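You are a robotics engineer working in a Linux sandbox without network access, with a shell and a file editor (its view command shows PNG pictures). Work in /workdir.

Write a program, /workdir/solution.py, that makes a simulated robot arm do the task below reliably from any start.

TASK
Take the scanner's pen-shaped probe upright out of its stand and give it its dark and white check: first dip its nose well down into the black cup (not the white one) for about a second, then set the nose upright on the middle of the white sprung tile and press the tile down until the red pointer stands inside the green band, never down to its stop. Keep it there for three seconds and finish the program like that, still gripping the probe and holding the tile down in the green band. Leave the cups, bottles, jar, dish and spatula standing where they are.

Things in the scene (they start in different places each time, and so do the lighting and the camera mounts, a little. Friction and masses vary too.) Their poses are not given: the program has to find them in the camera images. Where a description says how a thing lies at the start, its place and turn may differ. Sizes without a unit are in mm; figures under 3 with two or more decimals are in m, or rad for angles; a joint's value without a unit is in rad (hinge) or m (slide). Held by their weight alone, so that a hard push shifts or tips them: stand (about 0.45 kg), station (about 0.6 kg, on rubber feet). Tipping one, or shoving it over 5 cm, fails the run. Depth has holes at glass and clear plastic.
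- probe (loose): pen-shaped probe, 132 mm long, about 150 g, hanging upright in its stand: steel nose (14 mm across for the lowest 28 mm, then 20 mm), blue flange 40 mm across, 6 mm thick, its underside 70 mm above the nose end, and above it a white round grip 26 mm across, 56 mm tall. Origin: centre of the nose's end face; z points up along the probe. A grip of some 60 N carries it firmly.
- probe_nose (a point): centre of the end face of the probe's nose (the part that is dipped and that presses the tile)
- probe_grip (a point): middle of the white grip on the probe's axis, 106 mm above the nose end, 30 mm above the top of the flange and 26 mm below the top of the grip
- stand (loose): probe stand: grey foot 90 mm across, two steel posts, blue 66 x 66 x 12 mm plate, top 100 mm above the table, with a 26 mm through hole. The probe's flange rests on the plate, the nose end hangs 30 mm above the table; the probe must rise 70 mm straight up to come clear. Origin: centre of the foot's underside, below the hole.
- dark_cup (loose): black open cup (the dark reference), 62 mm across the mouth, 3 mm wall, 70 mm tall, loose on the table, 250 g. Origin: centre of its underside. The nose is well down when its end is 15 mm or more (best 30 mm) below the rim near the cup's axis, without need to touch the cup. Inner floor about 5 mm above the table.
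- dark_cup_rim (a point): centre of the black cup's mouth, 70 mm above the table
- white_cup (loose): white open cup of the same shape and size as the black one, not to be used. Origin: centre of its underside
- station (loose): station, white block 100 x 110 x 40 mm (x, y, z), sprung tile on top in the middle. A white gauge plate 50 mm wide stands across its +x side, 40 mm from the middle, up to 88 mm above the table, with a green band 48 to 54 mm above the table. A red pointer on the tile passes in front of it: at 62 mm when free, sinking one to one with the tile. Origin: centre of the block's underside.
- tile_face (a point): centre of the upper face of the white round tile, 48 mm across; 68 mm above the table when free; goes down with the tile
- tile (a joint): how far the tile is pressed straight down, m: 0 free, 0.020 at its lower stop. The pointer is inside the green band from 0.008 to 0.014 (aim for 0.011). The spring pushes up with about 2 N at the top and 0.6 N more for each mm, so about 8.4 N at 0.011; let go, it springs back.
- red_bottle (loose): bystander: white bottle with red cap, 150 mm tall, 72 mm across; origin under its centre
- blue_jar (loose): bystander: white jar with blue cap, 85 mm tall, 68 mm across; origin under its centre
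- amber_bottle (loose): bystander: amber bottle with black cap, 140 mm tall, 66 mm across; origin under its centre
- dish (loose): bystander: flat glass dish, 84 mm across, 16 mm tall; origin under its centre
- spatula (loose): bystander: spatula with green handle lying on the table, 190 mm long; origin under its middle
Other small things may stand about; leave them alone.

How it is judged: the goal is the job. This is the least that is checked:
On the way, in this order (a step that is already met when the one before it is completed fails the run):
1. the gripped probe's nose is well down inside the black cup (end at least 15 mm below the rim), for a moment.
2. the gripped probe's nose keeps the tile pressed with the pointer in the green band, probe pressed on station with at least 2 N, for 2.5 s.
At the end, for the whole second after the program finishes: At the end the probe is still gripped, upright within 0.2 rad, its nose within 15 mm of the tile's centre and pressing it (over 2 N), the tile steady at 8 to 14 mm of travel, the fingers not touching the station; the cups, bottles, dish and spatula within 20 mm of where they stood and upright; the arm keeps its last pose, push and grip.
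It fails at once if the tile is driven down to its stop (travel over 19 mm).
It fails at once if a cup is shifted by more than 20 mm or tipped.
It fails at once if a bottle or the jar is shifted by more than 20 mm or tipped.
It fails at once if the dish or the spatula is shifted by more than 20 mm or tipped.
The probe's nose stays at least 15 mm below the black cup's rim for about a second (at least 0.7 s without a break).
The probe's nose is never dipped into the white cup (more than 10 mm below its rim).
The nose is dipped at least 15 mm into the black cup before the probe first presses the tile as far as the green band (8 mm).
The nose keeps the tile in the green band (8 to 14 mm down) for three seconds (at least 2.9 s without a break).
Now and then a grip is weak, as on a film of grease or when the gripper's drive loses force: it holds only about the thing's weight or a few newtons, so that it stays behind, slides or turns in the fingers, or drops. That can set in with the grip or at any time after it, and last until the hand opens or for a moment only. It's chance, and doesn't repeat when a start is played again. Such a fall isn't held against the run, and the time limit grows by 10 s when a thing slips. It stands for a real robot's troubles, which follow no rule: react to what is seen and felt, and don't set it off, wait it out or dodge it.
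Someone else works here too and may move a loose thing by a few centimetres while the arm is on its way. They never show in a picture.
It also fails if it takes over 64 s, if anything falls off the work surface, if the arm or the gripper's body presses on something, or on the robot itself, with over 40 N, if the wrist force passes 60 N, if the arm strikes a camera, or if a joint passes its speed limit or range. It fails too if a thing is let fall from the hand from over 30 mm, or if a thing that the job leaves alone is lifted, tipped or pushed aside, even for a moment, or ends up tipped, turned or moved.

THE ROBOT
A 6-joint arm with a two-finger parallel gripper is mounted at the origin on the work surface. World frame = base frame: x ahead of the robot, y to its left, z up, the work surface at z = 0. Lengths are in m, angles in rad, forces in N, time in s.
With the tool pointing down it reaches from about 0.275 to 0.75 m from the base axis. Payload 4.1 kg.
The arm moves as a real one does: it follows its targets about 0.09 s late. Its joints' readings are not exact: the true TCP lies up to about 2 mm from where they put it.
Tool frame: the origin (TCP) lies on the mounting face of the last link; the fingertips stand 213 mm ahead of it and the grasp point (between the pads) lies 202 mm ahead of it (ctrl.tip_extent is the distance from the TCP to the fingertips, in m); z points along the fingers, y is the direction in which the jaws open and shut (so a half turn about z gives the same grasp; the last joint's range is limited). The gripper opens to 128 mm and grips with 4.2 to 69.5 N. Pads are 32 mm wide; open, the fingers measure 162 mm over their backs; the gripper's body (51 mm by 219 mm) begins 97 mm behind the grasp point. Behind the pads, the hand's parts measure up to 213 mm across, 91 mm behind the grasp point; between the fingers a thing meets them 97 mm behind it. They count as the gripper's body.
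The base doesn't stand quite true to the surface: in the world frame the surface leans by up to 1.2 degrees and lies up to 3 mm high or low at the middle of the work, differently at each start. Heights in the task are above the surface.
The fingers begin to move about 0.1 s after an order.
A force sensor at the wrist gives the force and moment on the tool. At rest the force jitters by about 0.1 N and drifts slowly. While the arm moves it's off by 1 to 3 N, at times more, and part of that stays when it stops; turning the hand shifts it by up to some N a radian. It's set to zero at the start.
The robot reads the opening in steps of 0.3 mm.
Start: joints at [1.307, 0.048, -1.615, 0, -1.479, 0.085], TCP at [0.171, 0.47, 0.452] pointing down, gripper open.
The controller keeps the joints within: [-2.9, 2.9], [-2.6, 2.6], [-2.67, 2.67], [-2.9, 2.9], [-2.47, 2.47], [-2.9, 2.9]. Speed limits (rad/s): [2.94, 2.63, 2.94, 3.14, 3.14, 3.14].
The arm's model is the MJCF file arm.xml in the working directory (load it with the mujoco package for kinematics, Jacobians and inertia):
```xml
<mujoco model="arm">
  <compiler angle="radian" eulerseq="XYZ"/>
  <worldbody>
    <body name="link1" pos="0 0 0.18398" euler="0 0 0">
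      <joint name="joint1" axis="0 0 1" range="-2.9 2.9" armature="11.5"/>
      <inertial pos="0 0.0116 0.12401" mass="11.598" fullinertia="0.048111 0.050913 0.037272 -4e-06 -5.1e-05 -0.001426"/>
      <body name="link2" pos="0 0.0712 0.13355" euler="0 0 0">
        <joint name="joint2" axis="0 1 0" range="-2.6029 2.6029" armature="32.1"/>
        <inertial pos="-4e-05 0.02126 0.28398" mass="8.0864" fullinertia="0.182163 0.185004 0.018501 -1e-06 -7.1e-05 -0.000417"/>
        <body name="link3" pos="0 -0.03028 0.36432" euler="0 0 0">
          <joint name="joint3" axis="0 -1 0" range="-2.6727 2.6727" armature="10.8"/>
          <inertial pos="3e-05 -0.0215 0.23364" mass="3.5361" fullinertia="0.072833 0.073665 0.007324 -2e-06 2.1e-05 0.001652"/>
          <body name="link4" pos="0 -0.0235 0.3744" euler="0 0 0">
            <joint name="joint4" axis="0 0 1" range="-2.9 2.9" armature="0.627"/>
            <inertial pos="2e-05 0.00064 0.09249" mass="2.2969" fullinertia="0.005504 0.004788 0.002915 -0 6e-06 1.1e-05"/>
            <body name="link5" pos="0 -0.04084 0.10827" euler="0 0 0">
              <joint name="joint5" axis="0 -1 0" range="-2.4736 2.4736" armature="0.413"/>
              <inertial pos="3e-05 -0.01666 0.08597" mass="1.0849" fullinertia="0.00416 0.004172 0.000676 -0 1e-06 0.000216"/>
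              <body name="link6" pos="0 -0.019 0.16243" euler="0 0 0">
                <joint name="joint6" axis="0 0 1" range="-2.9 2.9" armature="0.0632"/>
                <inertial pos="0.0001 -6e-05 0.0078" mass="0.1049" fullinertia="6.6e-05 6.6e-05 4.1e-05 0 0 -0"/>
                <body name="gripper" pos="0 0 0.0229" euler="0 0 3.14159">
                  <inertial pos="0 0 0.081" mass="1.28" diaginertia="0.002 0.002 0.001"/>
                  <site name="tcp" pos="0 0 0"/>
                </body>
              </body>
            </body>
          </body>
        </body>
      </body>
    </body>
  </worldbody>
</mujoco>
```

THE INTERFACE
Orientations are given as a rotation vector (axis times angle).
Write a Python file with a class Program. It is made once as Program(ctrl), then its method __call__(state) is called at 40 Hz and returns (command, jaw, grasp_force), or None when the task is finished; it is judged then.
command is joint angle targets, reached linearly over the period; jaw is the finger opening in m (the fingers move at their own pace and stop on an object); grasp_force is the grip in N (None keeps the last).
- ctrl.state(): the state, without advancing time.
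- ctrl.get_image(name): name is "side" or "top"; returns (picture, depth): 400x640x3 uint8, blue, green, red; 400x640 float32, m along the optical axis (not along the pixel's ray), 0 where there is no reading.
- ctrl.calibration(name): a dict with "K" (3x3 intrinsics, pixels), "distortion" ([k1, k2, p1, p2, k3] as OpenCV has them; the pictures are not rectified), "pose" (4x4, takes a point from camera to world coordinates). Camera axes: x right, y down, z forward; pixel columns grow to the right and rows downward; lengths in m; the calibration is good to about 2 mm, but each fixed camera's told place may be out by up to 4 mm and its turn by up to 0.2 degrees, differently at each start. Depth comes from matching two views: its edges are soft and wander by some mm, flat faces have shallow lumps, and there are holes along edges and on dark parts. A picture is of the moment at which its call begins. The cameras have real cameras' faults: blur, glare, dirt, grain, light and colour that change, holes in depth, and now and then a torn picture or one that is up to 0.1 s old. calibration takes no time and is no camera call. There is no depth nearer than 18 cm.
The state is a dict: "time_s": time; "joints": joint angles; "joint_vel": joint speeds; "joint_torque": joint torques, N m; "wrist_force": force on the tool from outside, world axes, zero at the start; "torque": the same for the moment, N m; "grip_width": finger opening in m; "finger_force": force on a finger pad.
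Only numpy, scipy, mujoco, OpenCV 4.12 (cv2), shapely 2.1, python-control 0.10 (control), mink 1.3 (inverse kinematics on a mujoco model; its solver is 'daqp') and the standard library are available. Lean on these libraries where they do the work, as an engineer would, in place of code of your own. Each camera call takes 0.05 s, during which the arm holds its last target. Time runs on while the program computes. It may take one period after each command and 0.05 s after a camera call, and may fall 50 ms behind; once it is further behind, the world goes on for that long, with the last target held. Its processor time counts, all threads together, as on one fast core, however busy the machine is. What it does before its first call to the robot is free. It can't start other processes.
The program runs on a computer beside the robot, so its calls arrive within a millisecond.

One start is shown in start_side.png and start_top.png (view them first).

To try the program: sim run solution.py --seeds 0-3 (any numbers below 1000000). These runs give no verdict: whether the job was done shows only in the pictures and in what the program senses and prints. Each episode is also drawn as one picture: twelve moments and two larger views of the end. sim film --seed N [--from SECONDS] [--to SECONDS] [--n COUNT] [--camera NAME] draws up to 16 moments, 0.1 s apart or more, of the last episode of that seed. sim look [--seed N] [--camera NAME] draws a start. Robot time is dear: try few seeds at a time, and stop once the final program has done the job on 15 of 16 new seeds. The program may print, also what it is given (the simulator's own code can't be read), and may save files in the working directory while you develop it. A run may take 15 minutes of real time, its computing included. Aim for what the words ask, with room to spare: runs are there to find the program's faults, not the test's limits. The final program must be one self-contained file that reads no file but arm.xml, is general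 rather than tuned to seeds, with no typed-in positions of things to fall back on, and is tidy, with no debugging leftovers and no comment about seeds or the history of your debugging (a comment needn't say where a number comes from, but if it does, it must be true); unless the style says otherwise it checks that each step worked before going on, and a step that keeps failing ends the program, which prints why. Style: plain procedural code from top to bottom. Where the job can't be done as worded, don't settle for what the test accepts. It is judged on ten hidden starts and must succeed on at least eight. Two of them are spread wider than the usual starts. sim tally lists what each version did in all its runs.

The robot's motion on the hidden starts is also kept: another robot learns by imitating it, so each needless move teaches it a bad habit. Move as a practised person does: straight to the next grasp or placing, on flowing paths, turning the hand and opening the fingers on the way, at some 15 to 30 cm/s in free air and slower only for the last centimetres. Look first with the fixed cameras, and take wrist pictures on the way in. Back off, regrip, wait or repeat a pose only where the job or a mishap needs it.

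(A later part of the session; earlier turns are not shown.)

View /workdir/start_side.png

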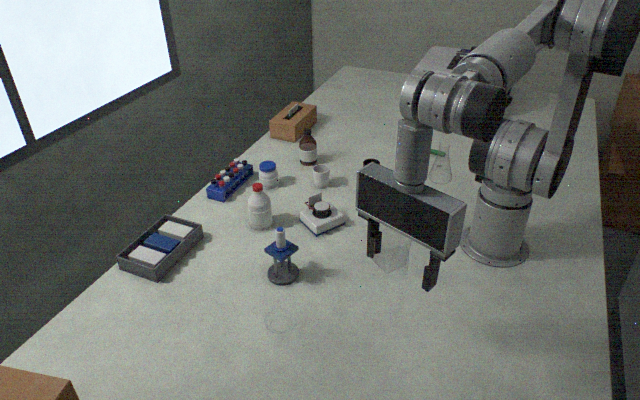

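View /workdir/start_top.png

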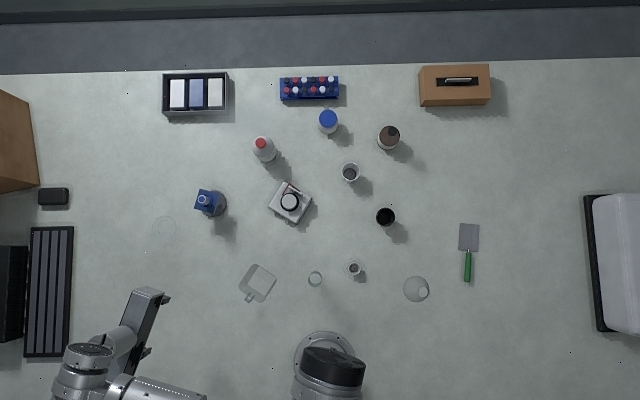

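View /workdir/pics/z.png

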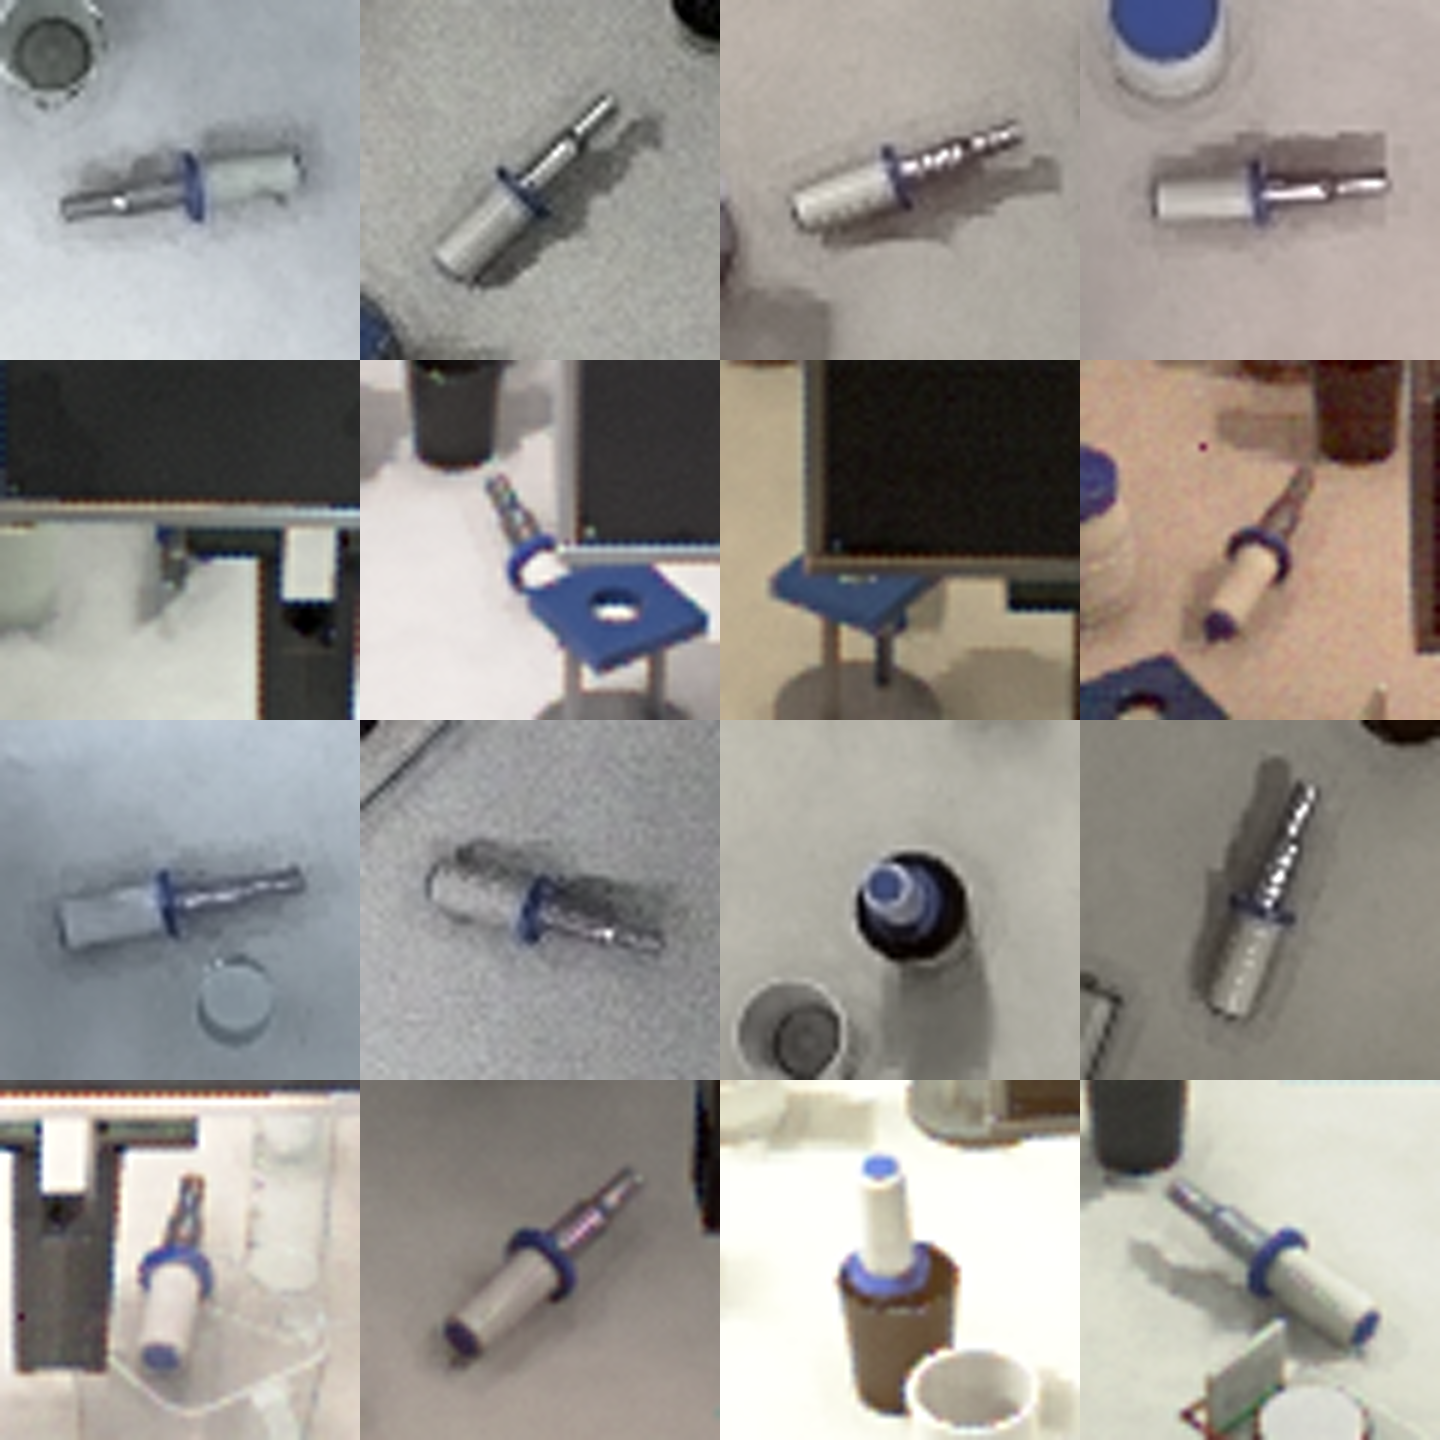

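```bash
cd /workdir; cat > solution.py <<'E'
"""Give the scanner's probe its dark and white check.

The job is one generator, job(), that yields a command per control period. Positions are in
the table's frame: the world frame tilted so that the work surface is z = 0. A hand pose is
(x, y, z of the grasp point, yaw of the jaw axis, pitch about the jaw axis).
"""
from types import SimpleNamespace as Record

import cv2
import mujoco
import numpy as np
from numpy.linalg import norm
from scipy.spatial import cKDTree
from scipy.spatial.transform import Rotation

cv2.setNumThreads(1)

PERIOD = 0.025
UP = np.array([0.0, 0.0, 1.0])
CAMERAS = ("top", "side")
TRIES = 6

GRASP_AHEAD = 0.202      # TCP to grasp point
TIP_AHEAD = 0.011        # grasp point to fingertips
GRIP_FORCE = 60.0
GRIP_LENGTH = 0.096      # nose end to grasp point, which leaves the fingertips 9 mm off the flange
FLANGE_LENGTH = 0.073    # nose end to the middle of the flange
LYING_TILT = np.pi / 2 + np.arcsin(7 / 56)   # from upright, when resting on the flange and the grip's end

NOSE_IN_STAND = 0.030    # heights of the nose end above the table
NOSE_IN_CUP = 0.036
NOSE_CLEAR = 0.112       # clears the cups and the gauge plate
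CUP_FLOOR = 0.005
TILE_FACE = 0.068
TILE_TRAVEL = 0.011
SPRING_PRELOAD, SPRING_RATE = 1.8, 600.0

FAST, VERTICAL, SLOW, CREEP, TOUCH = 0.29, 0.17, 0.07, 0.025, 0.012   # m/s
TURN_RATE = 1.0                                                       # rad/s
SMOOTHING = np.hanning(18)[1:-1] / np.hanning(18).sum()


class Mishap(Exception):
    """A step went wrong in a way that another try may put right."""


class Failure(Exception):
    """The job can't go on."""


# ---------------------------------------------------------------- how the things look
# A look is a list of layers (channel, shape). A shape is a list of (corner points of a
# convex part, shade in that channel), painted in that order.

GRAIN = {"blue": 0.02, "red": 0.02, "light": 0.04, "relief": 0.002}   # contrast that counts as noise


def heading(angle):
    return np.array([np.cos(angle), np.sin(angle)])


def ring(z, radius):
    return np.c_[radius * heading(np.linspace(0, 2 * np.pi, 24, endpoint=False)).T, np.full(24, z)]


def cone(z0, r0, z1, r1):
    return np.r_[ring(z0, r0), ring(z1, r1)]


def box(xs, ys, zs):
    return np.array([[x, y, z] for x in xs for y in ys for z in zs])


def placed(look, R, about, to):
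    """The look turned by R about the point `about`, which is then put at `to`."""
    return [(channel, [((points - about) @ R.T + to, shade) for points, shade in shape]) for channel, shape in look]


NOSE, FLANGE = cone(0, 0.007, 0.07, 0.011), cone(0.07, 0.02, 0.076, 0.02)
GRIP, CAP = cone(0.076, 0.013, 0.132, 0.013), ring(0.132, 0.01)


def stand_look(yaw):
    """The probe in its stand: white grip and blue cap over the blue plate."""
    plate = Rotation.from_euler("z", yaw).apply(box((-0.033, 0.033), (-0.033, 0.033), (0.088, 0.1)))
    return [("blue", [(cone(0.085, 0.055, 0.1, 0.055), 0), (plate, 1),
                      (GRIP + UP * NOSE_IN_STAND, 0), (CAP + UP * NOSE_IN_STAND, 1)])]


def cup_look():
    return [("light", [(cone(0, 0.031, 0.07, 0.038), 1), (cone(0, 0.024, 0.07, 0.031), 0)])]


def tile_look(travel):
    """The white tile on its black collar, with some of the white block around it."""
    face = TILE_FACE - travel
    return [("light", [(ring(0.04, 0.04), 0.9), (cone(0.04, 0.03, 0.056, 0.03), 0.1),
                       (cone(0.056, 0.025, face - 0.001, 0.025), 0.1), (ring(face, 0.024), 1)])]


def held_look(R):
    """The probe between the dark pads, around the grasp point of an upright hand with the axes R."""
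    pads = [(box((-0.016, 0.016), (s * 0.013, s * 0.023), (0.085, 0.136)), 0.15) for s in (-1, 1)]
    look = [("red", [(FLANGE, 0.2), *pads, (GRIP, 1), (CAP, 0.2)]),
            ("blue", [(cone(0.045, 0.012, 0.07, 0.022), 0), (cone(0.07, 0.024, 0.13, 0.02), 0),
                      (FLANGE, 1), (GRIP, 0), (CAP, 1)])]
    return placed(look, R * [1, -1, -1], UP * GRIP_LENGTH, 0)


def finger(side, opening, margin, behind):
    return box((-0.016 - margin, 0.016 + margin),
               (side * (opening / 2 - margin), side * (opening / 2 + 0.015 + margin)), (-behind, TIP_AHEAD + margin))


def fingers_look(R, opening):
    """The dark fingertips on a light ground, around the grasp point of a hand with the axes R."""
    shape = [(finger(side, opening, margin, 0.025), shade) for margin, shade in ((0.008, 1), (0, 0)) for side in (-1, 1)]
    return placed([("red", shape)], R, 0, 0)


def lying_look(azimuth):
    """The probe lying on the table, flange over the origin and cap towards the azimuth."""
    look = [("blue", [(cone(0.045, 0.026, 0.1, 0.026), 0), (FLANGE, 1)]),
            ("relief", [(cone(-0.012, 0.026, 0.144, 0.03), 0), (NOSE, 1), (GRIP, 1)]),
            ("light", [(NOSE, 0.4), (GRIP, 1), (FLANGE, 0.3)])]
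    return placed(look, Rotation.from_euler("ZY", [azimuth, LYING_TILT]).as_matrix(), UP * FLANGE_LENGTH, UP * 0.02)


def make_thing(name, looks, z, heights=None, outliers=0.5):
    """Around the point z on a thing's axis, depth must give heights within `heights`, but for
    the share `outliers` of the pixels."""
    return Record(name=name, looks=looks, z=z, heights=heights, outliers=outliers, rumour=None)


def make_things():
    return (make_thing("probe", [stand_look(a) for a in np.radians(np.arange(0, 90, 10))], 0.11, (0.09, 0.18), 0.6),
            make_thing("black cup", [cup_look()], 0.06, (-0.02, 0.07), 0.3),
            make_thing("tile", [tile_look(0)], TILE_FACE, (0.04, 0.095)))


# ---------------------------------------------------------------- cameras

def make_camera(name, calibration):
    K, pose = calibration["K"], calibration["pose"]
    pixels = np.dstack(np.meshgrid(np.arange(640.0), np.arange(400.0)))
    rays = np.dstack([(pixels - K[:2, 2]) / np.diag(K)[:2], np.ones((400, 640))])
    return Record(name=name, f=np.diag(K)[:2], c=K[:2, 2], R=pose[:3, :3], t=pose[:3, 3],
                  rays=rays.astype(np.float32), bias=np.zeros(2), hand_shift=np.zeros(2))


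def project(cam, points):
    p = (points - cam.t) @ cam.R
    return p[..., :2] / p[..., 2:] * cam.f + cam.c


def at_height(cam, pixels, z):
    """Where the rays through the pixels meet the level z."""
    flat = (pixels - cam.c) / cam.f
    rays = np.concatenate([flat, np.ones_like(flat[..., :1])], axis=-1) @ cam.R.T
    return cam.t + rays * ((z - cam.t[2]) / rays[..., 2])[..., None]


def fit_table(cam, depth):
    """Slopes in x and y of the surface, and its height at x = 0.5, in the world frame."""
    d = depth[::4, ::4]
    p = (cam.rays[::4, ::4] * d[..., None])[d > 0] @ cam.R.T + cam.t
    p = p[(abs(p[:, 0] - 0.48) < 0.32) & (abs(p[:, 1]) < 0.5)]
    A = np.c_[p[:, 0] - 0.5, p[:, 1], np.ones(len(p))]
    plane = np.zeros(3)
    for band in (0.03, 0.012, 0.008, 0.008):
        near = abs(p[:, 2] - A @ plane) < band
        plane = np.linalg.lstsq(A[near], p[near, 2], rcond=None)[0]
    return plane


def level_cameras(rob, shots):
    """Find the table's frame and express both cameras in it."""
    slope_x, slope_y, height = np.mean([fit_table(rob.cams[n], shots[n][1]) for n in CAMERAS], axis=0)
    rob.table_R = Rotation.from_rotvec([slope_y, -slope_x, 0]).as_matrix()
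    # The measured height is less certain than the table's own spread, so it counts only in part.
    rob.table_origin = UP * (0.3 * height - 0.5 * slope_x)
    for cam in rob.cams.values():
        cam.R, cam.t = rob.table_R.T @ cam.R, rob.table_R.T @ (cam.t - rob.table_origin)
        cam.rise = cam.rays @ cam.R[2].astype(np.float32)


def make_view(rob, name, picture, depth):
    """Colour channels, the height at each pixel, and which pixels the robot leaves visible."""
    cam = rob.cams[name]
    b, g, r = cv2.split(picture.astype(np.float32) / 255)
    height = np.where(depth > 0, depth * cam.rise + np.float32(cam.t[2]), np.float32(np.nan))
    hidden = cv2.dilate((height > 0.19).astype(np.uint8), np.ones((5, 5), np.uint8))
    hand, R = hand_now(rob)
    parts = [finger(side, rob.state["grip_width"], 0.004, 0.1) @ R.T for side in (-1, 1)]
    if rob.holding:
        parts += [p - UP * rob.length for p in (cone(-0.004, 0.011, 0.07, 0.015), cone(0.066, 0.023, 0.135, 0.018))]
    for part in parts:
        pixels = np.round(project(cam, hand + part) + cam.hand_shift).astype(np.int32)
        cv2.fillConvexPoly(hidden, cv2.convexHull(pixels), 1)
    return Record(cam=cam, red=r, light=cv2.max(b, g), blue=(b - r) / (b + r + 0.3), height=height,
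                  visible=(1 - hidden).astype(np.float32))


def take_view(rob, name):
    rob.state = rob.ctrl.state()
    return make_view(rob, name, *rob.ctrl.get_image(name))


# ---------------------------------------------------------------- finding things

def paint(cam, origin, shape):
    """The shape as the camera would see it: shades, mask and the patch's corner pixel."""
    outlines = [project(cam, origin + points) for points, _ in shape]
    corner = np.floor(np.vstack(outlines).min(0)).astype(int) - 1
    w, h = np.ceil(np.vstack(outlines).max(0)).astype(int) + 2 - corner
    fine = np.zeros((h * 6, w * 6, 2), np.float32)
    for points, (_, shade) in zip(outlines, shape):
        hull = cv2.convexHull(np.round(((points - corner + 0.5) * 6 - 0.5) * 16).astype(np.int32))
        cv2.fillConvexPoly(fine, hull, (shade, 1), shift=4)
    soft = cv2.GaussianBlur(cv2.resize(fine, (w, h), interpolation=cv2.INTER_AREA), (0, 0), 0.6)
    return soft[..., 0] / np.maximum(soft[..., 1], 1e-3), (soft[..., 1] > 0.8).astype(np.float32), corner


def crop(image, corner, size):
    """A window of the image; beyond the border the edge pixels repeat."""
    rows = image.take(corner[1] + np.arange(size[1]), axis=0, mode="clip")
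    return rows.take(corner[0] + np.arange(size[0]), axis=1, mode="clip")


def correlate(image, kernel):
    return cv2.matchTemplate(image, kernel, cv2.TM_CCORR)


def layer_scores(view, channel, shape, origin, margin):
    """Normalised correlation of the shape's visible part, for each shift of up to margin pixels."""
    shades, mask, corner = paint(view.cam, origin, shape)
    window = corner - margin, 2 * margin + mask.shape[::-1]
    visible = crop(view.visible, *window)
    image, shades = crop(getattr(view, channel), *window) * visible, shades * mask
    n = np.maximum(correlate(visible, mask), 1)
    image_sum, shade_sum = correlate(image, mask), correlate(visible, shades)
    image_spread = np.maximum(correlate(image ** 2, mask) - image_sum ** 2 / n, 0) + n * GRAIN[channel] ** 2
    shade_spread = np.maximum(correlate(visible, shades ** 2) - shade_sum ** 2 / n, 0) + n * 0.1 ** 2
    scores = (correlate(image, shades) - image_sum * shade_sum / n) / np.sqrt(image_spread * shade_spread)
    return scores * (n > 0.6 * mask.sum())


def match(view, look, origin, reach, thing=None):
    """Best score of the look within reach of origin, and the shift in pixels at which it is found."""
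    margin = (reach * view.cam.f / norm(origin - view.cam.t)).astype(int) + 2
    scores = np.mean([layer_scores(view, *layer, origin, margin) for layer in look], axis=0)
    allowed = scores
    if thing is not None and thing.heights:
        window = np.round(project(view.cam, origin + UP * thing.z)).astype(int) - margin - 4, 2 * margin + 9
        height = crop(view.height, *window)
        wrong = ((height < thing.heights[0]) | (height > thing.heights[1])) * crop(view.visible, *window)
        allowed = scores * (cv2.blur(wrong, (9, 9))[4:-4, 4:-4] < thing.outliers)
    inner = allowed[1:-1, 1:-1]
    j, i = np.add(np.unravel_index(inner.argmax(), inner.shape), 1)
    fraction = [np.clip(0.5 * (a - c) / min(a - 2 * b + c, -1e-6), -0.5, 0.5)
                for a, b, c in (scores[j, i - 1:i + 2], scores[j - 1:j + 2, i])]
    return float(inner.max()), (i, j) - margin + fraction


def locate(view, thing, look, xy, reach):
    """Score and place on the table of the look's best match near xy."""
    for r in (reach, 0.004):
        origin = np.append(xy, 0)
        score, shift = match(view, look, origin, r, thing)
        xy = at_height(view.cam, project(view.cam, origin + UP * thing.z) + shift, thing.z)[:2]
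    return score, xy


def best_look(view, thing, xy, reach):
    """As locate(), trying every turn of the thing; gives the index of the best look too."""
    return max(((*locate(view, thing, look, xy, reach), i) for i, look in enumerate(thing.looks)), key=lambda t: t[0])


def search(view, thing):
    """As best_look(), anywhere within the arm's reach."""
    tries = [locate(view, thing, look, np.array([x, y]), 0.085) for look in thing.looks[::5]
             for x in np.arange(0.28, 0.8, 0.16) for y in np.arange(-0.48, 0.5, 0.16)]
    return best_look(view, thing, max(tries, key=lambda t: t[0] * (0.25 < norm(t[1]) < 0.8))[1], 0.008)


def side_axes(rob, xy):
    """Horizontal directions along and across the side camera's line of sight to xy."""
    along = xy - rob.cams["side"].t[:2]
    along /= norm(along)
    return along, np.array([-along[1], along[0]])


def map_obstacles(rob, view):
    """Top points of all that stands on the table. Glass has no depth and is taken to be tall;
    depth misses thin walls, so nothing is taken to be lower than a cup or the gauge plate."""
    glass = cv2.morphologyEx(np.isnan(view.height).astype(np.uint8), cv2.MORPH_OPEN, np.ones((5, 5), np.uint8))
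    height = cv2.medianBlur(np.nan_to_num(view.height), 3)
    v, u = np.nonzero((height > 0.022) & (height < 0.19) & (view.visible > 0))
    solid = at_height(view.cam, np.c_[u, v], height[v, u])
    v, u = np.nonzero((glass > 0) & (view.visible > 0))
    points = np.r_[solid, at_height(view.cam, np.c_[u, v], 0.09) + UP * 0.09] - np.append(view.cam.bias, 0)
    points[:, 2] = np.maximum(points[:, 2], np.where(norm(points[:, :2] - rob.tile.xy, axis=1) < 0.05, 0.088, 0.07))
    points[norm(points[:, :2] - rob.probe.xy, axis=1) < 0.05, 2] = 0.1
    return points[(norm(points[:, :2], axis=1) > 0.17) & (norm(points[:, :2], axis=1) < 0.95)]


def survey(rob):
    """Find the table, the probe, the black cup and the tile before the arm moves."""
    for _ in range(5):
        shots = {name: rob.ctrl.get_image(name) for name in CAMERAS}
        rob.cams = {name: make_camera(name, rob.ctrl.calibration(name)) for name in CAMERAS}
        level_cameras(rob, shots)
        top, side = (make_view(rob, name, *shots[name]) for name in CAMERAS)
        missing, gaps = [], {}
        for thing in rob.things:
            score, thing.xy, thing.turn = search(top, thing)
            print("DBG", thing.name, round(score, 2), thing.xy.round(4))
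            if score < 0.62:
                missing.append(thing.name)
            score, xy = locate(side, thing, thing.looks[thing.turn], thing.xy, 0.015)
            if score > 0.72 and norm(xy - thing.xy) < 0.025:
                gaps[thing.name] = xy - thing.xy
        if not missing:
            break
    else:
        raise Failure("can't find the " + " or the ".join(missing))

    # Each camera is a few mm out. Share their disagreement between them; along its own
    # line of sight the side camera is the poorer.
    gap = np.median(list(gaps.values()), axis=0) if gaps else np.zeros(2)
    along, across = side_axes(rob, rob.probe.xy)
    side.cam.bias = gap
    for thing in rob.things:
        thing.bias = {"top": np.zeros(2), "side": gaps.get(thing.name, gap) - gap}
    correct_places(rob, 0.5 * (gap @ across) * across + 0.25 * (gap @ along) * along)
    rob.obstacles = map_obstacles(rob, top)


def correct_places(rob, correction):
    for thing in rob.things:
        thing.xy = thing.xy + correction
    for cam in rob.cams.values():
        cam.bias = cam.bias - correction


def shift_seen(view, thing, look, reach):
    """How far from its known place the view shows the thing; None if it doesn't show it."""
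    expected = thing.xy + view.cam.bias + thing.bias[view.cam.name]
    score, xy = locate(view, thing, look, expected, reach)
    if norm(xy - expected) > 0.08:
        score, xy = locate(view, thing, look, expected, reach / 2.5)
    if len(thing.looks) > 1 and score > 0.5 and norm(xy - expected) > 0.006:
        score, xy, _ = best_look(view, thing, xy, 0.008)
    print("DBG follow %s %s %.2f" % (view.cam.name, thing.name, score), ((xy - expected) * 1e3).round(1))
    return xy - expected if score > 0.66 and norm(xy - expected) < 0.08 else None


def relocate(rob, thing, shift):
    print(f"the {thing.name} has been moved by {1000 * norm(shift):.0f} mm")
    rob.obstacles[norm(rob.obstacles[:, :2] - thing.xy, axis=1) < (0.075 if thing is rob.tile else 0.045), :2] += shift
    thing.xy = thing.xy + shift


def follow(rob, view, thing):
    """Has someone moved the thing? A new place counts once two views agree on it."""
    shift = shift_seen(view, thing, thing.looks[thing.turn], 0.06)
    rumour, thing.rumour, thing.seen = thing.rumour, None, shift is not None
    if shift is None or norm(shift) < 0.006:
        return False
    if rumour is None or norm(shift - rumour) > 0.005:
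        thing.rumour = shift
        return False
    relocate(rob, thing, (shift + rumour) / 2)
    return True


def see_hand(rob, view):
    """Pixel shift of the held probe or the open fingers from where the joints put them; None if unseen."""
    hand, R = hand_now(rob)
    whole = Record(**{**vars(view), "visible": np.ones_like(view.red)})
    if rob.holding:
        score, shift = match(whole, held_look(R), hand, np.array([0.013, 0.04]))
    else:
        score, shift = match(whole, fingers_look(R, rob.state["grip_width"]), hand, 0.013)
    print("DBG %.2f hand %d %.2f" % (rob.state["time_s"], rob.holding, score), shift.round(1))
    return shift if score > (0.48 if rob.holding else 0.65) else None


def trim_side_camera(rob, view, shift):
    """The hand is at a known place, so its pixel shift gives the side camera's sideways error."""
    hand = hand_now(rob)[0]
    across = side_axes(rob, hand[:2])[1]
    rob.side_errors.append((at_height(view.cam, project(view.cam, hand) + shift, hand[2]) - hand)[:2] @ across)
    error = rob.side_errors[-1] if rob.holding else np.median(rob.side_errors[-3:])
    correct_places(rob, (view.cam.bias @ across - error) * across)


def has_slid(rob, view):
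    """Has the probe slid down in the fingers? It counts once two views in a row show it."""
    shift = see_hand(rob, view) if abs(lead(rob)[4]) < 0.01 else None
    suspected, rob.slide_suspected = rob.slide_suspected, False
    if shift is None:
        return False
    hand = hand_now(rob)[0]
    down = (project(view.cam, hand - 0.01 * UP) - project(view.cam, hand)) / 0.01
    length = GRIP_LENGTH + (shift - view.cam.hand_shift) @ down / (down @ down)
    if length < rob.length + 0.007:
        return False
    if not suspected:
        rob.slide_suspected = True
        return False
    print(f"the probe has slid {1000 * (length - rob.length):.0f} mm in the fingers")
    rob.length = length
    return True


def grip_shows(view, point):
    """Does depth show the probe's grip standing at the point?"""
    corner = np.round(project(view.cam, point + np.append(view.cam.bias, 0))).astype(int) - 3
    return np.mean(abs(crop(view.height, corner, (7, 7)) - point[2]) < 0.032) > 0.4


def find_lying(view, near):
    """Score, place of the flange and direction of the cap of the probe lying on the table."""
    view.relief = cv2.medianBlur(np.nan_to_num(view.height), 3).clip(-0.01, 0.05)
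    score, xy, azimuth = 0, near, 0
    for turns, reach in ((np.arange(0, 360, 12), 0.3), (np.arange(-9, 10, 3), 0.008), (np.arange(-2, 3), 0.004)):
        azimuths = azimuth + np.radians(turns)
        thing = make_thing("probe", [lying_look(a) for a in azimuths], 0.02, (0.008, 0.055))
        score, xy, best = best_look(view, thing, xy, reach)
        azimuth = azimuths[best]
    return score, xy - view.cam.bias, azimuth


# ---------------------------------------------------------------- kinematics and planning

def hand_frame(yaw, pitch):
    """Tool axes. A positive pitch leans the hand towards heading(yaw + pi / 2)."""
    return Rotation.from_euler("ZYX", [yaw + np.pi / 2, pitch, np.pi]).as_matrix()


def forward(rob, joints):
    """Grasp point and tool axes in the table's frame."""
    rob.data.qpos[:] = joints
    mujoco.mj_kinematics(rob.model, rob.data)
    R = rob.data.site("tcp").xmat.reshape(3, 3)
    point = rob.data.site("tcp").xpos + R[:, 2] * GRASP_AHEAD
    return rob.table_R.T @ (point - rob.table_origin), rob.table_R.T @ R


def hand_now(rob):
    return forward(rob, rob.state["joints"])


def height_now(rob):
    return hand_now(rob)[0][2]


def inverse(rob, pose, joints):
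    """Joint angles for the pose, by Newton steps from the given ones; None if out of reach."""
    frame, J = hand_frame(*pose[3:]), np.zeros((6, 6))
    for _ in range(20):
        point, R = forward(rob, joints)
        error = np.r_[rob.table_R @ (pose[:3] - point), rob.table_R @ Rotation.from_matrix(frame @ R.T).as_rotvec()]
        if norm(error) < 2e-5:
            return joints
        mujoco.mj_comPos(rob.model, rob.data)
        mujoco.mj_jac(rob.model, rob.data, J[:3], J[3:], rob.table_R @ point + rob.table_origin,
                      rob.model.body("gripper").id)
        change = J.T @ np.linalg.solve(J @ J.T + 1e-5 * np.eye(6), error)
        joints = joints + change * min(1, 0.5 / norm(change))
    return None


def within_limits(rob, joints, margin):
    return joints is not None and np.all(abs(joints) < rob.model.jnt_range[:, 1] - margin)


def lead(rob):
    return rob.trail[-1].copy()


def lead_at(rob, z):
    pose = lead(rob)
    pose[2] = z
    return pose


def leg_time(start, goal, speed):
    return max(norm(goal[:3] - start[:3]) / speed, abs(goal[3:] - start[3:]).max() / TURN_RATE)


def nearest_on_line(points, a, b):
    """Shares of the way from a to b at which it passes closest to the points, and those distances."""
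    share = np.clip((points - a) @ (b - a) / max((b - a) @ (b - a), 1e-9), 0, 1)
    return share, norm(points - a - np.multiply.outer(share, b - a), axis=-1)


def plan(rob, goal, entry, slack=0.0):
    """Legs (pose, speed) up, across and down onto the goal. Moves across of more than slack
    are made at the height entry, or above what stands in the way."""
    here = lead(rob)
    distance = norm(goal[:2] - here[:2])
    if distance < slack and norm(goal[3:] - here[3:]) < 0.2:
        return [(np.r_[goal[:2], max(here[2], goal[2]), goal[3:]], SLOW), (goal, VERTICAL)]
    corners = [here, goal.copy()]
    share, passing = nearest_on_line(np.zeros(2), here[:2], goal[:2])
    if 0 < share < 1 and passing < 0.31:
        corners.insert(1, here + share * (goal - here))
        corners[1][:2] *= 0.32 / passing
    hang, radius = (rob.length, 0.035) if rob.holding else (TIP_AHEAD, 0.065)
    level = entry
    for a, b in zip(corners, corners[1:]):
        in_the_way = nearest_on_line(rob.obstacles[:, :2], a[:2], b[:2])[1] < radius
        if distance > 0.07:
            level = max(level, rob.obstacles[in_the_way, 2].max(initial=0) + 0.028 + hang)
    legs = [(lead_at(rob, level), VERTICAL)] if here[2] < level else []
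    return legs + [(np.r_[c[:2], level, c[3:]], FAST) for c in corners[1:]] + [(goal, VERTICAL)]


def can_follow(rob, legs):
    """Do the joints stay within their ranges and well within their speeds along the legs?"""
    pose, joints = lead(rob), inverse(rob, lead(rob), rob.joints)
    for goal, speed in legs:
        for between in np.linspace(pose, goal, int(leg_time(pose, goal, speed) / 0.2) + 2)[1:]:
            before, joints = joints, inverse(rob, between, joints)
            if not within_limits(rob, joints, 0.04) or abs(joints - before).max() > 0.2 * 2.0:
                return False
        pose = goal
    return True


def hand_fits(rob, pose, opening):
    """Are the fingers, the gripper's body and the wrist clear of the obstacles and the robot's base?"""
    def grid(half_x, ys, z0, z1):
        return box(np.linspace(-half_x, half_x, int(half_x / 0.008) + 1), ys, np.arange(z0, z1 - 0.001, -0.017))

    fingers = [side * (opening / 2 + y) for side in (-1, 1) for y in (0.003, 0.014)]
    points = np.r_[grid(0.016, fingers, TIP_AHEAD, -0.091), grid(0.026, np.linspace(-0.11, 0.11, 13), -0.091, -0.21),
                   grid(0.04, (-0.04, 0, 0.04), -0.21, -0.33), grid(0.06, np.linspace(-0.09, 0.09, 7), -0.33, -0.45)]
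    points = pose[:3] + points @ hand_frame(*pose[3:]).T
    if np.any((norm(points[:, :2], axis=1) < 0.15) & (points[:, 2] < 0.45)):
        return False
    low = points[points[:, 2] < 0.19]
    tall = rob.obstacles[rob.obstacles[:, 2] > points[:, 2].min() - 0.008]
    pairs = cKDTree(low[:, :2]).sparse_distance_matrix(cKDTree(tall[:, :2]), 0.012, output_type="ndarray")
    return np.all(low[pairs["i"], 2] > tall[pairs["j"], 2] + 0.008)


def choose(rob, options, entry, purpose):
    """The first of the options (pose, opening, ...) at which the hand fits and which the arm can get to."""
    for option in options:
        if hand_fits(rob, *option[:2]) and can_follow(rob, plan(rob, option[0], entry)):
            return option
    raise Failure(f"no room or no reach for the hand to {purpose}")


def facing_yaw(rob, xy):
    """The jaw direction that shows the side camera the probe between the fingers."""
    across = side_axes(rob, xy)[1]
    return np.arctan2(across[1], across[0])


def same_grasps(rob, yaw):
    """The yaws that put the jaws along the same line, nearest first, with their counts of half turns."""
    nearest = int(round((lead(rob)[3] - yaw) / np.pi))
    return sorted(((yaw + k * np.pi, k) for k in range(nearest - 1, nearest + 2)), key=lambda o: abs(o[0] - lead(rob)[3]))


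def carrying_pose(rob, thing, nose_z, yaw):
    """The hand pose that holds the probe upright with its nose at the height nose_z over the thing."""
    return np.r_[thing.xy - rob.aside * heading(yaw + np.pi / 2), nose_z + rob.length, yaw, rob.pitch]


def carrying_yaw(rob, thing, nose_z):
    if rob.pitch:
        yaws = lead(rob)[3] + np.array(sorted(np.arange(-4.5, 4.6, 0.3), key=abs))
    else:
        yaws = [yaw + turn for yaw, _ in same_grasps(rob, facing_yaw(rob, thing.xy)) for turn in (0, -0.3, 0.3, -0.6, 0.6)]
    options = [(carrying_pose(rob, thing, nose_z, yaw), 0.026) for yaw in yaws]
    return choose(rob, options, NOSE_CLEAR + rob.length, f"bring the probe to the {thing.name}")[0][3]


# ---------------------------------------------------------------- moving the arm
# A lead point runs along the legs; the hand follows the running mean of its trail, which
# rounds the corners and eases starts and stops.

def halt(rob, pose):
    rob.legs, rob.trail = [], np.tile(pose, (len(SMOOTHING), 1))


def halt_here(rob):
    halt(rob, np.r_[hand_now(rob)[0], (SMOOTHING @ rob.trail)[3:]])


def brake(rob):
    """Come to rest within a third of the usual way."""
    now = SMOOTHING @ rob.trail
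    rob.legs, rob.trail = [], now + (rob.trail - now) / 3


def arrived(rob):
    return not rob.legs and np.ptp(rob.trail, axis=0).max() < 3e-4


def advance(rob):
    """Move the lead point on by one period."""
    pose, left = lead(rob), PERIOD
    while rob.legs and left > 0:
        need = leg_time(pose, *rob.legs[0])
        pose = pose + (rob.legs[0][0] - pose) * left / max(need, left)
        left -= need
        if left >= 0:
            rob.legs.pop(0)
    rob.trail = np.vstack([rob.trail[1:], pose])


def step(rob):
    """Send the next command and read the state that follows it."""
    for _ in range(1 + rob.extra_periods):
        advance(rob)
    rob.joints = inverse(rob, SMOOTHING @ rob.trail, rob.joints)
    if not within_limits(rob, rob.joints, 0.005):
        raise Failure("the way leads out of the arm's reach")
    rob.extra_periods, rob.start_offset = 0, 0.9 * rob.start_offset
    change = rob.joints + rob.start_offset - rob.command
    rob.command = rob.command + change / max(1, abs(change).max() / (2.4 * PERIOD))
    rob.state = yield rob.command, rob.jaw, GRIP_FORCE
    rob.pushes = np.append(rob.pushes[-39:], rob.state["wrist_force"] @ rob.table_R[:, 2])
    rob.weak_for = rob.weak_for + PERIOD if rob.holding and rob.state["finger_force"] < GRIP_FORCE / 2 else 0
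    if rob.holding and rob.state["grip_width"] < 0.02:
        rob.holding = False
        raise Mishap("the probe has slipped out of the fingers")


def glance(rob, name):
    """Take a view while moving. The arm holds its target for two periods meanwhile, so the
    commands before and after each make up for one of them."""
    rob.extra_periods = 1
    yield from step(rob)
    rob.extra_periods = 1
    return take_view(rob, name)


def pause(rob, seconds):
    end = rob.state["time_s"] + seconds
    while rob.state["time_s"] < end - 1e-6:
        yield from step(rob)


def pushed_up(rob, force):
    """Does something push the hand up by the force, beyond what the last second showed?"""
    return rob.pushes[-2:].min() > np.median(rob.pushes) + force


def finish_move(rob):
    while not arrived(rob):
        yield from step(rob)


def feel_down(rob, force):
    """Follow the legs until they end or, on the last one, the hand meets something with the force."""
    while not arrived(rob):
        yield from step(rob)
        if len(rob.legs) <= 1 and pushed_up(rob, force):
            halt_here(rob)


def approach(rob, thing, route):
    """Follow the legs that route() gives down onto the thing, until all but the creeping ones
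    are done. Watch the thing, the grip and the wrist force on the way, and plan anew as needed."""
    rob.legs = route()
    next_look, name, doubts = rob.state["time_s"] + 0.45, "side", 0
    while True:
        end = [pose for pose, speed in route_end(rob) if speed > CREEP][-1]
        yield from step(rob)
E
python - <<'E'
s=open('/workdir/solution.py').read()
s=s[:s.index("def approach(rob, thing, route)")]+'''def approach(rob, thing, route):
    """Follow the legs that route() gives down onto the thing, to the end of the last one that
    is faster than a creep. Watch the thing, the grip and the wrist force on the way."""
    def set_out():
        rob.legs = route()
        return [pose for pose, speed in rob.legs if speed > CREEP][-1]

    end = set_out()
    next_look, name, doubts = rob.state["time_s"] + 0.425, "side", 0
    while True:
        yield from step(rob)
        hand = hand_now(rob)[0]
        distance = norm(hand[:2] - end[:2])
        if distance < 0.02 and lead(rob)[2] < hand[2] and pushed_up(rob, 7):
            halt_here(rob)
            raise Mishap(f"met something on the way down to the {thing.name}")
        in_stand = rob.holding and norm(hand[:2] - rob.probe.xy) < 0.012
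        if in_stand and (rob.weak_for > 0.25 or rob.length > GRIP_LENGTH + 0.007) and hand[2] - rob.length < 0.1:
            rob.put_back = True
            raise Mishap("the grip is too weak to lift the probe")
        there = distance < 0.01 and abs(hand[2] - end[2]) < 0.003 and all(speed <= CREEP for _, speed in rob.legs)
        if rob.state["time_s"] < next_look and not there:
            continue

        view = yield from glance(rob, name)
        changed = follow(rob, view, thing)
        if name == "side" and rob.holding:
            changed |= has_slid(rob, view)
        elif name == "side" and distance < 0.3 and (shift := see_hand(rob, view)) is not None:
            before = thing.xy
            trim_side_camera(rob, view, shift)
            rob.legs = [(pose + np.r_[thing.xy - before, 0, 0, 0], speed) for pose, speed in rob.legs]
        if changed:
            if distance < 0.04 or in_stand:
                brake(rob)
            end = set_out()
        doubts = doubts + 1 if (rob.slide_suspected or thing.rumour is not None) and doubts < 3 else 0
        if there and not changed and not doubts:
            return
        if not doubts:
            name = "top" if name == "side" and not thing.seen and not in_stand else "side"
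        next_look = rob.state["time_s"] + (0.05 if doubts else 0.225 if in_stand or distance < 0.15 else 0.5)


# ---------------------------------------------------------------- taking hold of the probe

def close_fingers(rob, length, pitch=0.0, aside=0.0):
    """Grip the probe. It will hang upright at the hand's given pitch, its nose then by length
    below the grasp point and by aside in front of it."""
    rob.jaw = 0.0
    end = rob.state["time_s"] + 1.0
    while rob.state["time_s"] < end and rob.state["finger_force"] < 0.8 * GRIP_FORCE:
        yield from step(rob)
    if not 0.022 < rob.state["grip_width"] < 0.029:
        raise Mishap(f"the fingers closed to {1000 * rob.state['grip_width']:.0f} mm, not on the probe's grip")
    rob.holding, rob.length, rob.pitch, rob.aside = True, length, pitch, aside


def open_fingers(rob, opening):
    rob.holding, rob.jaw = False, opening
    end = rob.state["time_s"] + 0.8
    while rob.state["time_s"] < end and rob.state["grip_width"] < opening - 0.004:
        yield from step(rob)


def take_from_stand(rob):
    z, entry = NOSE_IN_STAND + GRIP_LENGTH, 0.2
    options = [(np.r_[rob.probe.xy, z, yaw + turn, 0], opening)
               for yaw, _ in same_grasps(rob, facing_yaw(rob, rob.probe.xy))
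               for turn in (0, -0.3, 0.3, -0.6, 0.6) for opening in (0.08, 0.055)]
    goal, rob.jaw = choose(rob, options, entry, "take the probe")
    yield from approach(rob, rob.probe, lambda: plan(rob, np.r_[rob.probe.xy, goal[2:]], entry, 0.012))
    yield from close_fingers(rob, GRIP_LENGTH)
    view = take_view(rob, "side")
    shift = see_hand(rob, view)
    if shift is None or abs(shift[1]) > 5:
        hand = hand_now(rob)[0]
        shift = project(view.cam, hand + np.append(view.cam.bias, 0)) - project(view.cam, hand)
    trim_side_camera(rob, view, shift)
    view.cam.hand_shift = shift


def take_from_cup(rob, lean):
    """Closing the jaws along the way that the probe leans stands it upright."""
    length = GRIP_LENGTH + 0.004
    options = [(np.r_[rob.cup.xy + lean / 4, CUP_FLOOR + length, yaw, 0], 0.055 + 1.5 * norm(lean))
               for yaw, _ in same_grasps(rob, np.arctan2(lean[1], lean[0]))]
    goal, rob.jaw = choose(rob, options, 0.18, "take the probe out of the cup")
    rob.legs = plan(rob, goal, 0.18)[:-1] + [(goal, SLOW)]
    yield from feel_down(rob, 6)
    yield from close_fingers(rob, length)


def take_from_table(rob, flange, azimuth):
    """Grip the lying probe with the hand leaning over its cap; leaning the other way then stands it up."""
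    reach = 0.034
    xy = flange + heading(azimuth) * reach * np.sin(LYING_TILT)
    axis_z = 0.02 + reach * np.cos(LYING_TILT)
    options = []
    for lean in np.radians([50, 40, 30, 20]):
        z = TIP_AHEAD * np.cos(lean) + 0.016 * np.sin(lean) + 0.005
        options += [(np.r_[xy, z, yaw, (-1) ** half_turns * lean], opening)
                    for yaw, half_turns in same_grasps(rob, azimuth - np.pi / 2) for opening in (0.06, 0.045)]
    goal, rob.jaw = choose(rob, options, 0.2, "pick the probe up from the table")
    rob.legs = plan(rob, goal + np.r_[0.012 * UP, 0, 0], 0.2) + [(goal, TOUCH)]
    yield from feel_down(rob, 5)
    side = np.sign(goal[4])
    yield from close_fingers(rob, FLANGE_LENGTH + reach, goal[4] - side * LYING_TILT, side * (height_now(rob) - axis_z))


def retrieve(rob):
    """Find the probe after it has been lost, and take it again."""
    yield from open_fingers(rob, 0.08)
    rob.legs = [(lead_at(rob, max(lead(rob)[2], 0.2)), VERTICAL)]
    yield from finish_move(rob)
    grip_in_stand = np.append(rob.probe.xy, 0.148)
    if grip_shows(take_view(rob, "side"), grip_in_stand):
        return (yield from take_from_stand(rob))

    lost_at = lead(rob)[:2]
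    bearing = np.arctan2(lost_at[1], lost_at[0])
    for swing in (0.85, -0.85) if bearing < 0.2 else (-0.85, 0.85):
        aside = 0.45 * heading(np.clip(bearing + swing, -1.3, 1.3))
        options = [(np.r_[aside, 0.24, lead(rob)[3] + swing + turn, 0], 0.08) for turn in (0, -0.8, 0.8, -1.6, 1.6)]
        rob.legs = plan(rob, choose(rob, options, 0.24, "clear the view")[0], 0.24)
        yield from finish_move(rob)
        before = None
        for _ in range(4):
            view = take_view(rob, "top")
            for thing in (rob.cup, rob.tile):
                follow(rob, view, thing)
            if grip_shows(view, grip_in_stand):
                return (yield from take_from_stand(rob))
            cap = make_thing("cap", [[("blue", [(ring(0.134, 0.014), 0), (ring(0.134, 0.01), 1)])]], 0.134, (0.1, 0.16))
            score, xy = locate(view, cap, cap.looks[0], rob.cup.xy + view.cam.bias, 0.04)
            print("DBG cap", score, xy - view.cam.bias - rob.cup.xy)
            if score > 0.4 and norm(xy - view.cam.bias - rob.cup.xy) < 0.045:
                return (yield from take_from_cup(rob, xy - view.cam.bias - rob.cup.xy))
            score, xy, azimuth = find_lying(view, lost_at)
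            print("DBG lying", score, xy, azimuth)
            if score > 0.45 and before is not None and norm(np.r_[xy, 0.06 * heading(azimuth)] - before) < 0.004:
                return (yield from take_from_table(rob, xy, azimuth))
            before = np.r_[xy, 0.06 * heading(azimuth)]
            yield from pause(rob, 0.2)
    raise Failure("the probe has fallen, and it isn't to be seen in its stand, in the cup or flat on the table")


def set_down(rob, xy, nose_z):
    """Lower the probe until it rests with its nose at about the height nose_z."""
    def over(gap):
        return np.r_[xy, nose_z + gap, lead(rob)[3:]]

    rob.legs = [(over(max(rob.length + 0.01, lead(rob)[2] - nose_z)), SLOW), (over(rob.length + 0.01), SLOW),
                (over(GRIP_LENGTH - 0.004), TOUCH)]
    yield from feel_down(rob, 3)


def regrip(rob, nose_z):
    """Take a fresh grip on the probe, which rests with its nose at the height nose_z."""
    yield from open_fingers(rob, 0.042)
    length = rob.length if rob.pitch else GRIP_LENGTH
    rob.legs = [(lead_at(rob, nose_z + length), SLOW)]
    yield from finish_move(rob)
    yield from close_fingers(rob, length, rob.pitch, rob.aside)


# ---------------------------------------------------------------- the two checks

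def dark_check(rob):
    yaw = carrying_yaw(rob, rob.cup, NOSE_IN_CUP)
    yield from approach(rob, rob.cup, lambda: plan(rob, carrying_pose(rob, rob.cup, NOSE_IN_CUP, yaw),
                                                   NOSE_CLEAR + rob.length, 0.012))
    yield from pause(rob, 0.25)
    for name in ("top", "side", "side"):
        view = take_view(rob, name)
        follow(rob, view, rob.tile)
        if name == "side":
            has_slid(rob, view)
        yield from pause(rob, 0.125)
    rob.zero = rob.pushes[-10:].mean()
    if not rob.pitch and (rob.weak_for > 0.25 or rob.length > GRIP_LENGTH + 0.012):
        print("standing the probe in the cup for a fresh grip")
        yield from set_down(rob, lead(rob)[:2], CUP_FLOOR)
        yield from regrip(rob, CUP_FLOOR)


def tile_travel(rob, samples):
    """How far the tile is down, by the force of its spring."""
    return max(0.0, (rob.pushes[-samples:].mean() - rob.zero - SPRING_PRELOAD) / SPRING_RATE)


def refine_zero(rob, record):
    """The jump in force at first touch, in the record of (height, force), gives the travel a second
    time. Shift the force's zero so that the spring tells the mean of both."""
    by_force = tile_travel(rob, 4)
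    above, force = (np.array(record) - [height_now(rob), 0]).T
    moving = (above > 0.002) & (above < by_force + 0.008)
    if moving.sum() < 10:
        return
    travels = by_force + np.linspace(-0.002, 0.002, 21)
    depth = travels[:, None] - above[moving]
    misfit = (force[moving] - (depth > 0) * (SPRING_PRELOAD + SPRING_RATE * depth)).var(axis=1)
    print("DBG refine %.1f %.1f" % (by_force * 1e3, travels[misfit.argmin()] * 1e3))
    rob.zero -= SPRING_RATE * (travels[misfit.argmin()] - by_force) / 2


def press_on(rob, travel):
    """Aim the hand at the height that puts the tile in the middle of the band. A slipping grip
    only makes this fall short."""
    lag = (SMOOTHING @ rob.trail)[2] - height_now(rob) if arrived(rob) else 0
    z = height_now(rob) + lag - (TILE_TRAVEL - travel)
    if z < TILE_FACE - TILE_TRAVEL + GRIP_LENGTH - 0.026:
        raise Mishap("the tile's spring isn't to be felt under the nose")
    rob.legs = [(lead_at(rob, z), CREEP)]


def white_check(rob):
    yaw = carrying_yaw(rob, rob.tile, TILE_FACE - TILE_TRAVEL)
    if rob.pitch:
        rob.zero = None

    def route():
        def above(gap):
            return carrying_pose(rob, rob.tile, TILE_FACE + gap, yaw)
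        gap = np.clip(lead(rob)[2] - rob.length - TILE_FACE, 0.012, 0.026)
        if norm(above(0)[:2] - lead(rob)[:2]) > 0.026:
            gap = 0.026
        legs = plan(rob, above(gap), NOSE_CLEAR + rob.length, 0.026) + [(above(0.012), SLOW)]
        return legs if rob.zero is None else legs + [(above(0.001), CREEP)]

    yield from approach(rob, rob.tile, route)
    if rob.zero is None:
        yield from pause(rob, 0.7)
        rob.zero = rob.pushes[-10:].mean()

    record = []
    while tile_travel(rob, 2) < TILE_TRAVEL - 0.004:
        press_on(rob, tile_travel(rob, 2))
        yield from step(rob)
        record.append((height_now(rob), rob.pushes[-1]))
    while not arrived(rob):
        yield from step(rob)
        record.append((height_now(rob), rob.pushes[-1]))
    yield from pause(rob, 0.1)
    refine_zero(rob, record)
    in_band_since = rob.state["time_s"] - 0.1

    shifts = [shift_seen(take_view(rob, "side"), rob.tile, tile_look(TILE_TRAVEL), 0.04) for _ in range(2)]
    if all(shift is not None and norm(shift) > 0.009 for shift in shifts):
        relocate(rob, rob.tile, shifts[-1])
        raise Mishap("the nose is off the middle of the tile")

    give_up, settled = rob.state["time_s"] + 12, rob.state["time_s"]
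    while rob.state["time_s"] < in_band_since + 3.1:
        yield from step(rob)
        now = rob.state["time_s"]
        if abs(tile_travel(rob, 3) - TILE_TRAVEL) > 0.0025:
            in_band_since = now
        if not arrived(rob):
            settled = now + 0.25
        elif now > settled and abs(tile_travel(rob, 4) - TILE_TRAVEL) > 0.0012:
            print("DBG adjust", now, tile_travel(rob, 4))
            press_on(rob, tile_travel(rob, 4))
        if rob.weak_for > 0.5:
            rob.length = height_now(rob) + tile_travel(rob, 4) - TILE_FACE
            rob.legs = [(lead_at(rob, TILE_FACE + rob.length), CREEP)]
            yield from finish_move(rob)
            yield from regrip(rob, TILE_FACE)
            raise Mishap("the grip went weak on the tile and has been renewed")
        if now > give_up:
            raise Mishap("the tile doesn't stay in the green band")
    print(f"done: the tile is held {1000 * tile_travel(rob, 10):.1f} mm down")


# ---------------------------------------------------------------- the job

def job(rob):
    survey(rob)
    point, R = hand_now(rob)
    halt(rob, np.r_[point, np.arctan2(R[1, 1], R[0, 1]), 0])
    rob.command = rob.state["joints"]
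    rob.joints = inverse(rob, lead(rob), rob.command)
    rob.start_offset = rob.command - rob.joints

    dipped = False
    for attempt in range(TRIES):
        try:
            if rob.put_back:
                rob.put_back = False
                yield from set_down(rob, rob.probe.xy, NOSE_IN_STAND)
                yield from regrip(rob, NOSE_IN_STAND)
            if not rob.holding:
                yield from retrieve(rob) if attempt else take_from_stand(rob)
            if not dipped:
                yield from dark_check(rob)
                dipped = True
            yield from white_check(rob)
            return
        except Mishap as mishap:
            print(f"at {rob.state['time_s']:.1f} s: {mishap}")
            brake(rob)
            rob.zero = None
            if rob.holding and not rob.put_back:
                rob.legs = [(lead_at(rob, max(lead(rob)[2], TILE_FACE + 0.025 + rob.length)), VERTICAL)]
                while rob.legs:
                    advance(rob)
    raise Failure(f"still not done after {TRIES} tries")


class Program:
    def __init__(self, ctrl):
        model = mujoco.MjModel.from_xml_path("arm.xml")
        probe, cup, tile = things = make_things()
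        rob = Record(ctrl=ctrl, model=model, data=mujoco.MjData(model), state=ctrl.state(),
                     things=things, probe=probe, cup=cup, tile=tile, side_errors=[],
                     holding=False, put_back=False, slide_suspected=False, weak_for=0,
                     pushes=np.zeros(40), zero=None, extra_periods=0)
        self.steps, self.started = job(rob), False

    def __call__(self, state):
        try:
            command = self.steps.send(state if self.started else None)
        except StopIteration:
            return None
        except Failure as failure:
            print("stopped:", failure)
            return None
        self.started = True
        return command
'''
s=s.replace('''            if not rob.holding:
                yield from retrieve''','''            elif attempt and rob.holding:
                rob.legs = [(lead_at(rob, max(lead(rob)[2], TILE_FACE + 0.025 + rob.length)), VERTICAL)]
                yield from finish_move(rob)
            if not rob.holding:
                yield from retrieve''')
s=s.replace('''            if rob.holding and not rob.put_back:
                rob.legs = [(lead_at(rob, max(lead(rob)[2], TILE_FACE + 0.025 + rob.length)), VERTICAL)]
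                while rob.legs:
                    advance(rob)
''','')
open('/workdir/solution.py','w').write(s)
E
cat > t9.py <<'E'
from t8 import ld
from solution import *
import time,os,solution
np.set_printoptions(precision=3,suppress=True)
for k in [x[4:] for x in sorted(os.listdir('drops'))]:
    L=ld(k);I={n:[i for i in L['img'] if i[0]==n] for n in CAMERAS}
    ctrl=Record(get_image=lambda n:I[n][0][2:],calibration=lambda n:L['cal'][n])
    m=mujoco.MjModel.from_xml_path('arm.xml');p,c,t=th=make_things()
    rob=Record(ctrl=ctrl,model=m,data=mujoco.MjData(m),state=L['st'][0],things=th,probe=p,cup=c,tile=t,holding=False)
    solution.print=lambda *a:None
    survey(rob);g0=[grip_shows(make_view(rob,n,*I[n][0][2:]),np.append(p.xy,.148)) for n in CAMERAS]
    rob.state=I['top'][-1][1];v=make_view(rob,'top',*I['top'][-1][2:])
    g1=[grip_shows(make_view(rob,n,*I[n][-1][2:]),np.append(p.xy,.148)) for n in CAMERAS]
    lost=forward(rob,[s for s in L['st'] if s['finger_force']>30][-1]['joints'])[0][:2]
    cap = make_thing("cap", [[("blue", [(ring(0.134, 0.014), 0), (ring(0.134, 0.01), 1)])]], 0.134, (0.1, 0.16))
    sc, xy = locate(v, cap, cap.looks[0], c.xy + v.cam.bias, 0.04)
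    t0=time.time();s,x,a=find_lying(v,lost)
    print(k,g0,g1,'cap %.2f'%sc,xy-v.cam.bias-c.xy,'lying %.2f'%s,x,lost,round(np.degrees(a)),'%.2fs'%(time.time()-t0))
E
python t9.py
```

```text
01036 [np.True_, np.False_] [np.False_, np.False_] cap -0.00 [0.044 0.041] lying 0.70 [0.315 0.059] [0.486 0.141] 99 0.39s
06546 [np.True_, np.True_] [np.False_, np.False_] cap -0.00 [0.045 0.045] lying 0.63 [0.667 0.01 ] [ 0.663 -0.07 ] 99 0.37s
08236 [np.True_, np.True_] [np.False_, np.False_] cap 0.00 [0.046 0.042] lying 0.66 [ 0.561 -0.052] [ 0.575 -0.07 ] 111 0.38s
08415 [np.True_, np.True_] [np.False_, np.False_] cap 0.08 [ 0.005 -0.04 ] lying 0.40 [ 0.725 -0.224] [ 0.456 -0.051] 206 0.39s
09326 [np.True_, np.True_] [np.False_, np.False_] cap 0.00 [0.043 0.047] lying 0.74 [0.415 0.223] [0.53  0.107] 76 0.39s
26239 [np.True_, np.True_] [np.False_, np.False_] cap 0.82 [0.003 0.004] lying 0.40 [0.555 0.227] [0.533 0.228] 13 0.38s
29607 [np.True_, np.True_] [np.False_, np.False_] cap -0.00 [0.041 0.046] lying 0.60 [0.485 0.184] [0.597 0.117] 168 0.38s
44571 [np.True_, np.True_] [np.False_, np.False_] cap 0.34 [-0.002  0.018] lying 0.65 [0.573 0.046] [0.59  0.026] 136 0.39s
61778 [np.True_, np.True_] [np.False_, np.False_] cap 0.00 [0.046 0.047] lying 0.43 [0.408 0.243] [0.46  0.205] 122 0.40s
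78805 [np.True_, np.True_] [np.False_, np.False_] cap 0.00 [0.047 0.04 ] lying 0.76 [ 0.464 -0.018] [0.44  0.114] 278 0.39s
```

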